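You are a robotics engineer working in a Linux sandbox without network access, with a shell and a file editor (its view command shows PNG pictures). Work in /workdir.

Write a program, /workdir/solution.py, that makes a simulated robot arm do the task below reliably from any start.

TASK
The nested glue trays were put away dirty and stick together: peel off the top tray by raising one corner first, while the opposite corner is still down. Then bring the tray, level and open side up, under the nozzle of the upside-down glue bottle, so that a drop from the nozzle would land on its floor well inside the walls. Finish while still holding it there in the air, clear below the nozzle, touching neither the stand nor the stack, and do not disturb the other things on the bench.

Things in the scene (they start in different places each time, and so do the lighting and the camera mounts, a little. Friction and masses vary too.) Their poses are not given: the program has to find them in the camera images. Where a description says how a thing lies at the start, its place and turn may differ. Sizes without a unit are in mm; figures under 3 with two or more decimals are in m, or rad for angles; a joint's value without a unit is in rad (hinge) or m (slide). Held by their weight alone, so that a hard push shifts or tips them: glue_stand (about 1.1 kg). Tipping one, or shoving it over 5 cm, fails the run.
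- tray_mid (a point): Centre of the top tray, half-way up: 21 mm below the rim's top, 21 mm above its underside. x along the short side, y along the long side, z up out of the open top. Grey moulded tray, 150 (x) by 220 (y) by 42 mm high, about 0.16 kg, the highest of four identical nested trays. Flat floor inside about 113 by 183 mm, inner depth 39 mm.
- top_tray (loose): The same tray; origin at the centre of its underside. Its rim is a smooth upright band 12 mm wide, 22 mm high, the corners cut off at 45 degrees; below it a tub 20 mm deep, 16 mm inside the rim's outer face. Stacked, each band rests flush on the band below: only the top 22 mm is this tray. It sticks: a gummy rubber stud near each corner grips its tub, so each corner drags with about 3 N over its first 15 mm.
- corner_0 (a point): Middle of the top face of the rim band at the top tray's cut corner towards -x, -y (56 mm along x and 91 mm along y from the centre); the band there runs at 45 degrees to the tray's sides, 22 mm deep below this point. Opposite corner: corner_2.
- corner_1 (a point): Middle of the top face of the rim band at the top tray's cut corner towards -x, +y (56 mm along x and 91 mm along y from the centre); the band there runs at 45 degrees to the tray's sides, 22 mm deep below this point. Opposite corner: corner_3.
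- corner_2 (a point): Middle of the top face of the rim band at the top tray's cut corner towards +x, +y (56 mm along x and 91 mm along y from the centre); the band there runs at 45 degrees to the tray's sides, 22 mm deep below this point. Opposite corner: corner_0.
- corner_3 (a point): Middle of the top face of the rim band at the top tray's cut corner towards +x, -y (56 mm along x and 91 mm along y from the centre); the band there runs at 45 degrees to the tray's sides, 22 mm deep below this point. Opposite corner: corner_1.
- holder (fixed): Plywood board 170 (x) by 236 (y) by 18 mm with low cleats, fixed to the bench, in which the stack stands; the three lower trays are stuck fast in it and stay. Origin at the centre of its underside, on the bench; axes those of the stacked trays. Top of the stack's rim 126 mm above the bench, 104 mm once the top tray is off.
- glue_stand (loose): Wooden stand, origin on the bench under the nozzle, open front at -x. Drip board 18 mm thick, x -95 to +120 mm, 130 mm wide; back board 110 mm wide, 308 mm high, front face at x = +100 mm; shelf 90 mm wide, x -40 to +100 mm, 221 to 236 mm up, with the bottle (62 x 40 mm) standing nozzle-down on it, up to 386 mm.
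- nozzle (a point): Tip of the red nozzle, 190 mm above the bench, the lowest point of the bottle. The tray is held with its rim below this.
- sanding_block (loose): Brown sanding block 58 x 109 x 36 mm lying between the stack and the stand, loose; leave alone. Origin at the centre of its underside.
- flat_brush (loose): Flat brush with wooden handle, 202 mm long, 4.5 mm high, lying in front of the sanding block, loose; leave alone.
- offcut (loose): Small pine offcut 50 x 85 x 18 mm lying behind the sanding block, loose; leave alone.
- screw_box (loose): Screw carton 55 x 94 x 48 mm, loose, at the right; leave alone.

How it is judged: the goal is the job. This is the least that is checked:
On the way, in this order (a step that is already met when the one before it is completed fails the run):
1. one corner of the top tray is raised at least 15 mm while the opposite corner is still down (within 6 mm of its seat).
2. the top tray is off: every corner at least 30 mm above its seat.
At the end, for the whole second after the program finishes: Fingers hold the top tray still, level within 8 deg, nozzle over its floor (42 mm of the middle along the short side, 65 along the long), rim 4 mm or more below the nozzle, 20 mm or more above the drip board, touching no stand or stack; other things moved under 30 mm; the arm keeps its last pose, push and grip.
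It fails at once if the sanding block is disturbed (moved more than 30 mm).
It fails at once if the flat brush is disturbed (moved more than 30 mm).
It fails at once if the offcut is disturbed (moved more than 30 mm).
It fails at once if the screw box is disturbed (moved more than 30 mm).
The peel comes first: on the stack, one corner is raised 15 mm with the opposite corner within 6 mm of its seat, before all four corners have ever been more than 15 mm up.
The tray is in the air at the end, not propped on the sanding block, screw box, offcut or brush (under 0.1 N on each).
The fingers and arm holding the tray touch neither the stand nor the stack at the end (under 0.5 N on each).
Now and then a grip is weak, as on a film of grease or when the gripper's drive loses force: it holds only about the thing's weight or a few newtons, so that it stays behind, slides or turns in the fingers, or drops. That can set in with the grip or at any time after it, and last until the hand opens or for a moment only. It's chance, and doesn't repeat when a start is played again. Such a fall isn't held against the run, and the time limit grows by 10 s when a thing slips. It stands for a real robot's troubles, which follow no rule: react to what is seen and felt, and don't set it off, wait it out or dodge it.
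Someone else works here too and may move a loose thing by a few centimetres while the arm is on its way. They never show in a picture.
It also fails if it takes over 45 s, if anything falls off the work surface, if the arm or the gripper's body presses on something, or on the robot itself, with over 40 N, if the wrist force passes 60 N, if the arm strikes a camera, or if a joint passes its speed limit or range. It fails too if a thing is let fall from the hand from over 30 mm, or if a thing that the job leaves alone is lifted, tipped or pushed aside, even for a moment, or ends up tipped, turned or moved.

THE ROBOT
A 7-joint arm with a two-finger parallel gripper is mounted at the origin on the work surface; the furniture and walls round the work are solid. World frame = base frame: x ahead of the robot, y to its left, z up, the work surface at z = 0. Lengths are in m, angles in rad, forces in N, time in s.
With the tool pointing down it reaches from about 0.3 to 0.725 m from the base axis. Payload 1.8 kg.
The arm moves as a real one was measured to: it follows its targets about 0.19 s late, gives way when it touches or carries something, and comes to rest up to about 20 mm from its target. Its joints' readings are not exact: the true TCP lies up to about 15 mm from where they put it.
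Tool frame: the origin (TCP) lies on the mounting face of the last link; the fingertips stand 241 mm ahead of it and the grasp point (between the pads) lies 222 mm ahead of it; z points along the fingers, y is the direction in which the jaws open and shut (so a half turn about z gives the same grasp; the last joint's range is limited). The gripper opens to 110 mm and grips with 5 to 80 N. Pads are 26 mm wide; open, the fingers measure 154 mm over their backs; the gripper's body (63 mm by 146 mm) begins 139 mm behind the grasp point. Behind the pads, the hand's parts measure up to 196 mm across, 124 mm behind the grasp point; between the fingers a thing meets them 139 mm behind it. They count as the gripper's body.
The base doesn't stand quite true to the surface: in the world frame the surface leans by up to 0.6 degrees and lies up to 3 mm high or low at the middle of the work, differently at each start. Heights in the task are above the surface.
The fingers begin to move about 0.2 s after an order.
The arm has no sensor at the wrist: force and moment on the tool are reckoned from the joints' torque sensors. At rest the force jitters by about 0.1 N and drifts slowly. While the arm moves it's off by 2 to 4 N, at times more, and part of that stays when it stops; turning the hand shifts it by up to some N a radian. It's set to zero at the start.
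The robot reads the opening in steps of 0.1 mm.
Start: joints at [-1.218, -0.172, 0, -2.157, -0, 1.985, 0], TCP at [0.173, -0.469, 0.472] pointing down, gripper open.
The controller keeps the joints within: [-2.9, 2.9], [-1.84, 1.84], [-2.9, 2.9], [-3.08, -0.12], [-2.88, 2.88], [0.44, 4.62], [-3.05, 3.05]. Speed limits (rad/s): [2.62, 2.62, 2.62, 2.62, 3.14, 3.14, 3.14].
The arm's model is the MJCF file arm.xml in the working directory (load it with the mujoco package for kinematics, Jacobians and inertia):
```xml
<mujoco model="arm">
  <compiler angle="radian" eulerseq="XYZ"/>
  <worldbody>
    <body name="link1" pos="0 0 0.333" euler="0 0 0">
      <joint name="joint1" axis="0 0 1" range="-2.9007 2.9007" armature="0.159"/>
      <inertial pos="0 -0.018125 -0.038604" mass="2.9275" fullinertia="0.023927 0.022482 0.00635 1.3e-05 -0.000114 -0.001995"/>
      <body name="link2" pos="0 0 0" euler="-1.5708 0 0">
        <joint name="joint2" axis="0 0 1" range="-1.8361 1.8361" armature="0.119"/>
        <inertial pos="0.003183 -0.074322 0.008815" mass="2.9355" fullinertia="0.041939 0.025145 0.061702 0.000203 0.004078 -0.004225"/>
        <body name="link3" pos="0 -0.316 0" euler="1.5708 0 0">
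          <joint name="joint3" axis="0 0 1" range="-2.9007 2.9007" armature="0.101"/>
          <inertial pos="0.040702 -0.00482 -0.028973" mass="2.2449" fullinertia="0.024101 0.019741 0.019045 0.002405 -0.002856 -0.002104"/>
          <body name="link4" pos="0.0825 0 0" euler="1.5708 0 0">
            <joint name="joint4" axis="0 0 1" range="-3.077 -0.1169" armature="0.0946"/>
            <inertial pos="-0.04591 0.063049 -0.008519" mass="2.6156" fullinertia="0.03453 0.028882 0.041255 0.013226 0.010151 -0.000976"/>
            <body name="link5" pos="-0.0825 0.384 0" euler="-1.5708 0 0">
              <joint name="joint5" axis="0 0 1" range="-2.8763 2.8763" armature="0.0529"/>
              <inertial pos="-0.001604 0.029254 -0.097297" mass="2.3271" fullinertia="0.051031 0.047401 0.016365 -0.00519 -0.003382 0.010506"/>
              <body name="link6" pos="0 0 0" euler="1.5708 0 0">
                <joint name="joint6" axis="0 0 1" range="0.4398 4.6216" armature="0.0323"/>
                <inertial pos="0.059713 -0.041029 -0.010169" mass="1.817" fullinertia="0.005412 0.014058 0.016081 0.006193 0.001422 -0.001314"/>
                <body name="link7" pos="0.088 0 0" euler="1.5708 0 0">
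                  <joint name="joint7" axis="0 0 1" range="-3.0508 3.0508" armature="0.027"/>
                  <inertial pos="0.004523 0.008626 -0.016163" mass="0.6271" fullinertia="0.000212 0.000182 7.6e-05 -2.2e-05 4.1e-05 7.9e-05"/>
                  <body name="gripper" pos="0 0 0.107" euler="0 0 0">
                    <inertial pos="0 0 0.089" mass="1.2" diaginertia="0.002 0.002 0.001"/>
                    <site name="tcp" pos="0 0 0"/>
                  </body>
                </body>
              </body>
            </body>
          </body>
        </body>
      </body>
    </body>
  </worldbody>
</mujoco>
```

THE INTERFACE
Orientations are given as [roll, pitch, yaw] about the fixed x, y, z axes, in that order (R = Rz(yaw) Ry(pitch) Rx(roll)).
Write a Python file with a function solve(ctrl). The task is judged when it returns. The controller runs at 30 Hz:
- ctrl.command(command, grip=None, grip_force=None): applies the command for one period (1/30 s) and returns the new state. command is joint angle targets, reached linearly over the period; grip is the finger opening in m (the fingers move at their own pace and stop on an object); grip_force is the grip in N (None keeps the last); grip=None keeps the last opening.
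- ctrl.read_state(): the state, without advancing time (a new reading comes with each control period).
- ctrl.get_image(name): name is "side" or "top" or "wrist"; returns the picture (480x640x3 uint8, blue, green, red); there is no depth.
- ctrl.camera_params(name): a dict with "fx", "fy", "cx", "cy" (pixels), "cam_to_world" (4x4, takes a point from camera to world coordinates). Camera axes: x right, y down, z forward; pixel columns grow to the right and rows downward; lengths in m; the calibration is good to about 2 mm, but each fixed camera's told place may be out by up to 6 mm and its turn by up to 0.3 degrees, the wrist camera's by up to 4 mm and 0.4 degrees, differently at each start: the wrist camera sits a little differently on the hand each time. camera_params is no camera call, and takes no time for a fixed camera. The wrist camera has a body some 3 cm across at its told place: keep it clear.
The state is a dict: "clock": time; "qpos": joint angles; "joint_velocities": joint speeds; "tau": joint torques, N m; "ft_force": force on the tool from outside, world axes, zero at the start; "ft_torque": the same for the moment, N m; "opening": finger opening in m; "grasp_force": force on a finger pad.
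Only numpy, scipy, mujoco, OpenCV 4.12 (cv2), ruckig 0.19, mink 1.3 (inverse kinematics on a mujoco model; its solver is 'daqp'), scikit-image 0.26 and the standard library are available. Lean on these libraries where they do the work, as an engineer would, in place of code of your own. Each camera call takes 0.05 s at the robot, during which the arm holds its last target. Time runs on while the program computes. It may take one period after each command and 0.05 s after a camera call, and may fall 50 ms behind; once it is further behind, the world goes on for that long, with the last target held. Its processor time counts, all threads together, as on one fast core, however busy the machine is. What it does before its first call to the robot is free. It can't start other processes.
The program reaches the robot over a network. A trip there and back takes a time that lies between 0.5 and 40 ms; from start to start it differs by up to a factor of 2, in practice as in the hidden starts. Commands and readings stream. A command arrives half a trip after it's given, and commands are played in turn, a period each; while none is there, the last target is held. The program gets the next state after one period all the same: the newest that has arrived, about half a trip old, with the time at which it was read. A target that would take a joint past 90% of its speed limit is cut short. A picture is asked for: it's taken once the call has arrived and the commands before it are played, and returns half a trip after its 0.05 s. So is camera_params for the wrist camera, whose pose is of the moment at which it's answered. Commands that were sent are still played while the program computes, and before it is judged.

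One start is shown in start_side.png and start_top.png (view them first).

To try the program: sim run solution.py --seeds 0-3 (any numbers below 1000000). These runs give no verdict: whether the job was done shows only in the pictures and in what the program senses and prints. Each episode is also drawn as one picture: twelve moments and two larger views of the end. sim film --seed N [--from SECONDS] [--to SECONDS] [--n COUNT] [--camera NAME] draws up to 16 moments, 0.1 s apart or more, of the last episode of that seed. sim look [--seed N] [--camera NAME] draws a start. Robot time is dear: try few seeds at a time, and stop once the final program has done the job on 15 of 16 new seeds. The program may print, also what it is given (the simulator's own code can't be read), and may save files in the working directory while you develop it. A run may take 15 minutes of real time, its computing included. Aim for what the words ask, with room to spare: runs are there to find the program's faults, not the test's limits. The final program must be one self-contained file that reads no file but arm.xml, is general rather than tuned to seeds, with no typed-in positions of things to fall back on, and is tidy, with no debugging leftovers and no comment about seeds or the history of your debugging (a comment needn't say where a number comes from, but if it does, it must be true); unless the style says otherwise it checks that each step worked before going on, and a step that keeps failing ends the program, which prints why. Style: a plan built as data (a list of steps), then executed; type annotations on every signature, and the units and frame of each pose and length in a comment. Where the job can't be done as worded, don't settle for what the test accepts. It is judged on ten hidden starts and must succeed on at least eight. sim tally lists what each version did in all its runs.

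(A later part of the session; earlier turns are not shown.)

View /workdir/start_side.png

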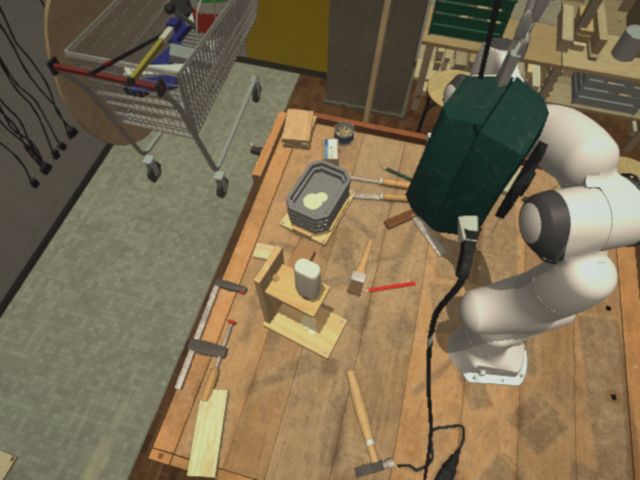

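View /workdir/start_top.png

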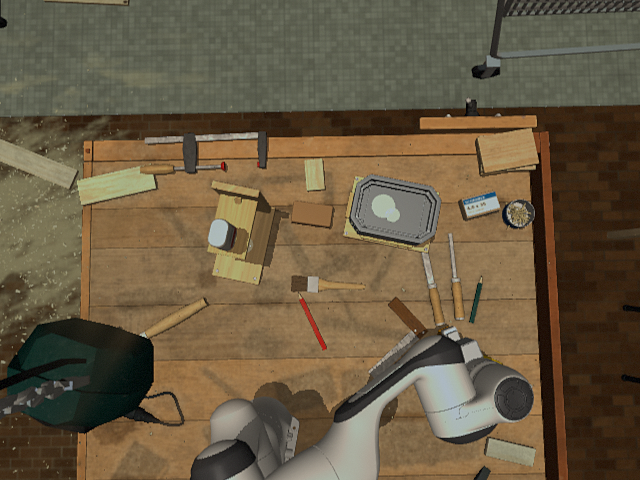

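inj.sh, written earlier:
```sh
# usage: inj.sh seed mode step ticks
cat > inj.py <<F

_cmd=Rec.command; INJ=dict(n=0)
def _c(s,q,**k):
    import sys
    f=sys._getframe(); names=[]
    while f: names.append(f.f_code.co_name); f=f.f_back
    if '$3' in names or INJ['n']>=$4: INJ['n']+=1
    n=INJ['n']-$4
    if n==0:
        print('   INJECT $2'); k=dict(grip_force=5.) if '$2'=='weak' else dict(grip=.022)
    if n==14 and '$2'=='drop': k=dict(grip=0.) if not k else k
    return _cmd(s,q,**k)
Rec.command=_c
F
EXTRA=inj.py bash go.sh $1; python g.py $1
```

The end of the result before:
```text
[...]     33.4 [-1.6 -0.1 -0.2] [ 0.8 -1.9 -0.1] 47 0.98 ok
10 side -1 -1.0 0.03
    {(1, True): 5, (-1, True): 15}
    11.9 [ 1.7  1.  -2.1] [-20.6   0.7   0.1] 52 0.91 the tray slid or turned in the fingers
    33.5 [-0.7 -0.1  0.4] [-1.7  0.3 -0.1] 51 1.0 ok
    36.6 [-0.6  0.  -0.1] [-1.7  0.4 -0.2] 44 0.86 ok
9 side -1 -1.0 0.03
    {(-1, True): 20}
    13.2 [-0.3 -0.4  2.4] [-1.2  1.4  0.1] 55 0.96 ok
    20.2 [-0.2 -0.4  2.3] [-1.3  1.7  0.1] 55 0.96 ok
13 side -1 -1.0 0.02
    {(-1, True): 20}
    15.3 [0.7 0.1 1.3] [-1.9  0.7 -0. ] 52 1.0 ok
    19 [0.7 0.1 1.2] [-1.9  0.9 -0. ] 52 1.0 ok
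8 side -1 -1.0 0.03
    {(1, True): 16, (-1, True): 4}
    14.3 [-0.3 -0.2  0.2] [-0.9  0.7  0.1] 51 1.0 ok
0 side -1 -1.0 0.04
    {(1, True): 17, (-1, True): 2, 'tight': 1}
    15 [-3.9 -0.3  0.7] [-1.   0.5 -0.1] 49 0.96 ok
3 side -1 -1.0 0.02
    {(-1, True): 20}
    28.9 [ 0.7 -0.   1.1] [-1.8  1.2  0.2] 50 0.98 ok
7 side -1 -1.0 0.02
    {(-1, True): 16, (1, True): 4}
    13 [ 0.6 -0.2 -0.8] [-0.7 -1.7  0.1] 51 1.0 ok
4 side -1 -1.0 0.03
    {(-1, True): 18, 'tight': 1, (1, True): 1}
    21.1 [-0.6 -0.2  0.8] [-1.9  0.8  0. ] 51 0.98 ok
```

```bash
cd /workdir; f(){ grep -v 'find_tray\]' | cut -c1-260; }; bash inj.sh 11 weak carry 45 2>&1 | f | tee o.txt;  grep -q Traceback o.txt || { bash inj.sh 8 drop slide_in 20 | f;  bash inj.sh 11 drop carry 38 | f; }
```

```text
seed 11: ran (33.22 s, 1.41 s of it while the program computed)
  peaks (forces smoothed over 0.04 s; joint_speed as a share of its limit): {'wrist_N': 3.8, 'joint_speed': 0.42}
  printed:
     0.0 s  calibrate the wrist camera
     0.1 s  survey the bench
     0.8 s  approach the tray
          [see_tray] d [  0.7 -13.8  -2.2] [-2.3  0.3 -0.9] 136 0.93 [ 0.45  -0.246  0.123]
     2.6 s  straddle a corner
          [see_tray] d [1.8 4.2 0.5] [ 0.  -0.   0.2] 101 0.91 [ 0.452 -0.242  0.124]
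          [see_tray] d [ 0.5  1.3 -0.1] [0.  0.  0.1] 93 0.96 [ 0.452 -0.241  0.124]
     5.8 s  grip the corner
     6.2 s  peel the corner up
          [check_grasp] d [-0.2 -0.4 -0.3] [ 0.4 -0.9 -0.2] 35 1.0 
    held corner up 29 mm, opposite corner -1 mm
     8.6 s  lift the tray
          [check_grasp] d [-0.3 -0.3 -0.4] [-0.8 -0.4 -0. ] 35 0.97 
     9.9 s  carry the tray to the stand
       INJECT weak
    the grip changed: carry again
    11.7 s  check the grip
          [check_grasp] d [4.9 1.2 4.3] [24.2 21.8  3.3] 17 0.4 
          [check_grasp] d [0.7 1.9 2.1] [-9.6  5.3 -0.1] 83 1.0 
    the tray slid or turned in the fingers: put back
    12.0 s  take the tray back
    the tray slipped out of the fingers: pick again
    14.7 s  let go
    16.2 s  find the tray
    18.5 s  approach the tray
          [see_tray] d [ 3.9  3.1 -7.4] [-5.4  6.6 -0.6] 113 0.99 [ 0.344 -0.029  0.046]
    20.5 s  straddle a corner
          [see_tray] d [2.2 4.3 1.9] [ 0.  -0.   0.5] 70 0.75 [ 0.346 -0.025  0.048]
          [see_tray] d [0.3 1.2 0.5] [ 0.  -0.   0.3] 62 0.78 [ 0.346 -0.023  0.048]
    23.5 s  grip the corner
    24.0 s  peel the corner up
    24.0 s  lift the tray
          [check_grasp] d [-0.2 -0.2 -0.7] [ 0.4 -0.7 -0.2] 48 1.0 
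    26.1 s  carry the tray to the stand
          [check_grasp] d [-0.2 -0.2 -0.6] [ 0.6 -0.8 -0.2] 48 1.0 
    27.9 s  line up with the nozzle
          [align] d [-3.8 -6.7  1.9] [0.7 0.7 0.3] 177 0.69 
    28.0 s  close in on the nozzle
          [check_grasp] d [-0.2 -0.1 -0.7] [ 0.5 -1.  -0.2] 48 0.98 
          [see_stand] d [ 0.2 -0.6 -0.6] [-0.  -0.   0.2] 266 0.65 
    29.9 s  slide under the nozzle
    31.3 s  confirm the hold
          [see_stand] d [ 0.2  0.2 -0.4] [-0.  -0.  -0.3] 258 0.63 
          [check_grasp] d [-0.1 -0.2 -0.7] [ 0.3 -0.7 -0.1] 49 1.0 
    nozzle 42 mm above the rim, (9, 23) mm from the tray's middle
    done: holding the tray under the nozzle
seed 11 drawn, picture: /workdir/pics/film_36_11.png
11 6.08:10.2/23 6.12:9.5/70 11.52:11.5/4 11.58:12.2/5 11.62:13.3/5 11.65:14.5/5 11.68:15.5/5 12.57:15.9/5 12.71:16.3/5 12.88:16.6/5 13.04:17.0/5 13.38:17.4/5 13.64:17.0/5 13.71:16.5/5 14.41:14.7/4 14.44:7.3/0 14.47:3.6/0 14.51:1.8/0 14.54:0.9/0 14.57:0.5/0 14.
seed 8: ran (35.81 s, 1.38 s of it while the program computed)
  peaks (forces smoothed over 0.04 s; joint_speed as a share of its limit): {'wrist_N': 5.03, 'joint_speed': 0.44}; upsets: ['glue_stand was moved 16 mm at 16.8 s']
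  printed:
     0.0 s  calibrate the wrist camera
     0.1 s  survey the bench
     0.7 s  approach the tray
          [see_tray] d [11.4 -3.9  0.6] [-1.6 -0.7 -0.1] 135 0.93 [0.531 0.143 0.126]
     3.4 s  straddle a corner
          [see_tray] d [-1.6  3.9  0.5] [0.  0.  0.2] 100 0.92 [0.53  0.147 0.126]
          [see_tray] d [-0.6  1.2 -0. ] [0.  0.  0.1] 91 0.97 [0.529 0.148 0.126]
     6.6 s  grip the corner
     7.0 s  peel the corner up
          [check_grasp] d [-0.3 -0.4 -0.1] [ 0.3 -1.  -0.2] 33 1.0 
    held corner up 29 mm, opposite corner -0 mm
     9.4 s  lift the tray
          [check_grasp] d [-0.4 -0.4 -0.4] [-0.6 -1.1 -0.1] 34 1.0 
    10.7 s  carry the tray to the stand
          [check_grasp] d [-0.3 -0.2  0.2] [-0.8  0.6  0.1] 51 1.0 
    14.4 s  line up with the nozzle
          [align] d [ 9.4 -1.   2.8] [ 1.7 -0.3 -0. ] 165 0.71 
    14.5 s  close in on the nozzle
          [check_grasp] d [-0.3 -0.1 -0. ] [-1.   0.6  0.1] 50 0.98 
    16.2 s  slide under the nozzle
       INJECT drop
    the grip changed: carry again
    17.2 s  check the grip
          [check_grasp] d [11.9  1.   2.4] [-21.9 -18.6   3.4] 40 0.54 
          [check_grasp] d [12.1  1.1  3.2] [ -4.7 -17.6   5.8] 41 0.55 
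          [check_grasp] d [6.8 1.6 4.3] [11.7 -9.2  7.8] 28 0.34 
          [check_grasp] d [-2.7  0.5  1.9] [-10.1 -37.9   0.4] 10 0.14 
          [check_grasp] d [16.3  1.2  3.9] [  3.  -51.1   2.3] 22 0.31 
          [check_grasp] d [-4.4  2.9 10.2] [ 8.4 -2.8  7. ] 7 0.07 
    the tray is not to be seen in the fingers: pick again
    17.6 s  let go
    19.6 s  find the tray
          [see_stand] d [ 2.5  6.6 -1.5] [-0.  -0.  -2.3] 131 0.3 
    21.9 s  approach the tray
          [see_tray] d [-3.2 -4.3 -0.9] [-4.  -1.5 -0.4] 104 0.86 [ 0.485 -0.338  0.056]
    23.8 s  straddle a corner
          [see_tray] d [2.  3.2 1.6] [ 0.  -0.   0.2] 73 0.88 [ 0.487 -0.334  0.057]
          [see_tray] d [0.4 1.1 0.2] [ 0.  -0.   0.1] 62 0.91 [ 0.487 -0.333  0.057]
    26.9 s  grip the corner
    27.3 s  peel the corner up
    27.3 s  lift the tray
          [check_grasp] d [ 0.7 -0.2  0.7] [-0.4  1.1  0.2] 50 0.98 
    29.4 s  carry the tray to the stand
          [check_grasp] d [ 0.8 -0.3  0.5] [-0.7  0.9  0.1] 50 0.98 
    31.0 s  line up with the nozzle
          [align] d [0.  0.2 0.7] [ 1.9 -0.2  0.1] 195 0.76 
    31.2 s  close in on the nozzle
          [check_grasp] d [ 0.8 -0.3  0.5] [-0.8  1.   0.1] 50 0.98 
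    32.9 s  slide under the nozzle
    34.2 s  confirm the hold
          [check_grasp] d [ 0.8 -0.3  0.6] [-0.4  1.1  0.2] 49 0.98 
    nozzle 41 mm above the rim, (9, 25) mm from the tray's middle
    done: holding the tray under the nozzle
seed 8 drawn, picture: /workdir/pics/film_37_8.png
8 6.89:12.0/1 6.92:9.5/70 17.02:10.1/20 17.06:15.4/0 17.73:7.6/0 17.76:3.7/0 17.79:1.9/0 17.82:0.9/0 17.86:0.5/0 17.99:1.0/0 18.02:7.3/0 27.21:12.0/1 27.24:9.5/70
seed 11: ran (30.97 s, 1.88 s of it while the program computed)
  peaks (forces smoothed over 0.04 s; joint_speed as a share of its limit): {'wrist_N': 3.89, 'joint_speed': 0.42}
  printed:
     0.0 s  calibrate the wrist camera
     0.1 s  survey the bench
     0.8 s  approach the tray
          [see_tray] d [  0.7 -13.8  -2.2] [-2.3  0.4 -0.8] 136 0.93 [ 0.45  -0.246  0.123]
     2.5 s  straddle a corner
          [see_tray] d [1.8 4.2 0.5] [ 0.  -0.   0.2] 101 0.91 [ 0.452 -0.242  0.124]
          [see_tray] d [ 0.5  1.3 -0.1] [0.  0.  0.1] 93 0.96 [ 0.452 -0.241  0.124]
     5.7 s  grip the corner
     6.2 s  peel the corner up
          [check_grasp] d [-0.3 -0.3 -0.9] [ 0.2 -1.  -0.1] 34 0.97 
    held corner up 29 mm, opposite corner -0 mm
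     8.5 s  lift the tray
          [check_grasp] d [-0.3 -0.3 -0.4] [-0.8 -0.4 -0. ] 35 0.97 
     9.8 s  carry the tray to the stand
       INJECT drop
    the grip changed: carry again
    11.6 s  check the grip
          [check_grasp] d [14.1  0.3  4.7] [-9.5 36.6  1.5] 10 0.11 
          [check_grasp] d [7.6 0.6 0.9] [ -8.4 -14.    0.3] 22 0.27 
          [check_grasp] d [9.8 0.7 6. ] [  7.8 -31.7   8.4] 28 0.35 
          [check_grasp] d [16.8 -0.2  4.3] [-6.7 19.1  0.9] 9 0.09 
          [check_grasp] d [10.   0.7  1. ] [ -5.  -24.9   0.3] 18 0.21 
          [check_grasp] d [2.9 0.4 0.3] [-5.1  0.6 -0.2] 9 0.09 
    the tray is not to be seen in the fingers: pick again
    12.0 s  let go
    13.9 s  find the tray
    16.3 s  approach the tray
          [see_tray] d [ 3.5  3.4 -7.1] [-4.6  6.2 -0.2] 116 1.0 [ 0.35  -0.02   0.043]
    18.3 s  straddle a corner
          [see_tray] d [2.3 4.1 2.1] [ 0.  -0.   0.5] 70 0.75 [ 0.352 -0.016  0.045]
          [see_tray] d [0.1 1.3 0.4] [ 0.  -0.   0.3] 62 0.78 [ 0.352 -0.014  0.045]
    21.3 s  grip the corner
    21.8 s  peel the corner up
    21.8 s  lift the tray
          [check_grasp] d [-0.2 -0.2 -0.8] [ 0.6  0.  -0.2] 47 1.0 
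    24.0 s  carry the tray to the stand
          [check_grasp] d [-0.2 -0.2 -0.7] [ 0.7  0.  -0.2] 47 1.0 
    25.2 s  line up with the nozzle
          [align] d [-4.  -6.5  2.3] [0.7 1.  0.4] 174 0.69 
    25.3 s  close in on the nozzle
          [check_grasp] d [-0.2 -0.1 -0.7] [ 0.8 -0.  -0.3] 47 1.0 
          [see_stand] d [ 0.1 -0.4 -0.5] [-0. -0.  0.] 265 0.64 
    27.6 s  slide under the nozzle
    28.9 s  confirm the hold
          [see_stand] d [ 0.3  0.2 -0.4] [-0.  -0.  -0.1] 249 0.61 
          [check_grasp] d [-0.1 -0.2 -0.8] [ 0.4  0.2 -0.2] 49 0.98 
    nozzle 42 mm above the rim, (9, 23) mm from the tray's middle
    done: holding the tray under the nozzle
seed 11 drawn, picture: /workdir/pics/film_38_11.png
11 6.02:10.2/23 6.05:9.5/70 11.42:11.1/7 12.06:12.9/0 12.09:6.4/0 12.12:3.2/0 12.16:1.5/0 12.19:0.8/0 12.36:2.0/0 12.39:9.6/0 21.60:30.8/0 21.67:10.2/21 21.70:9.3/70
```

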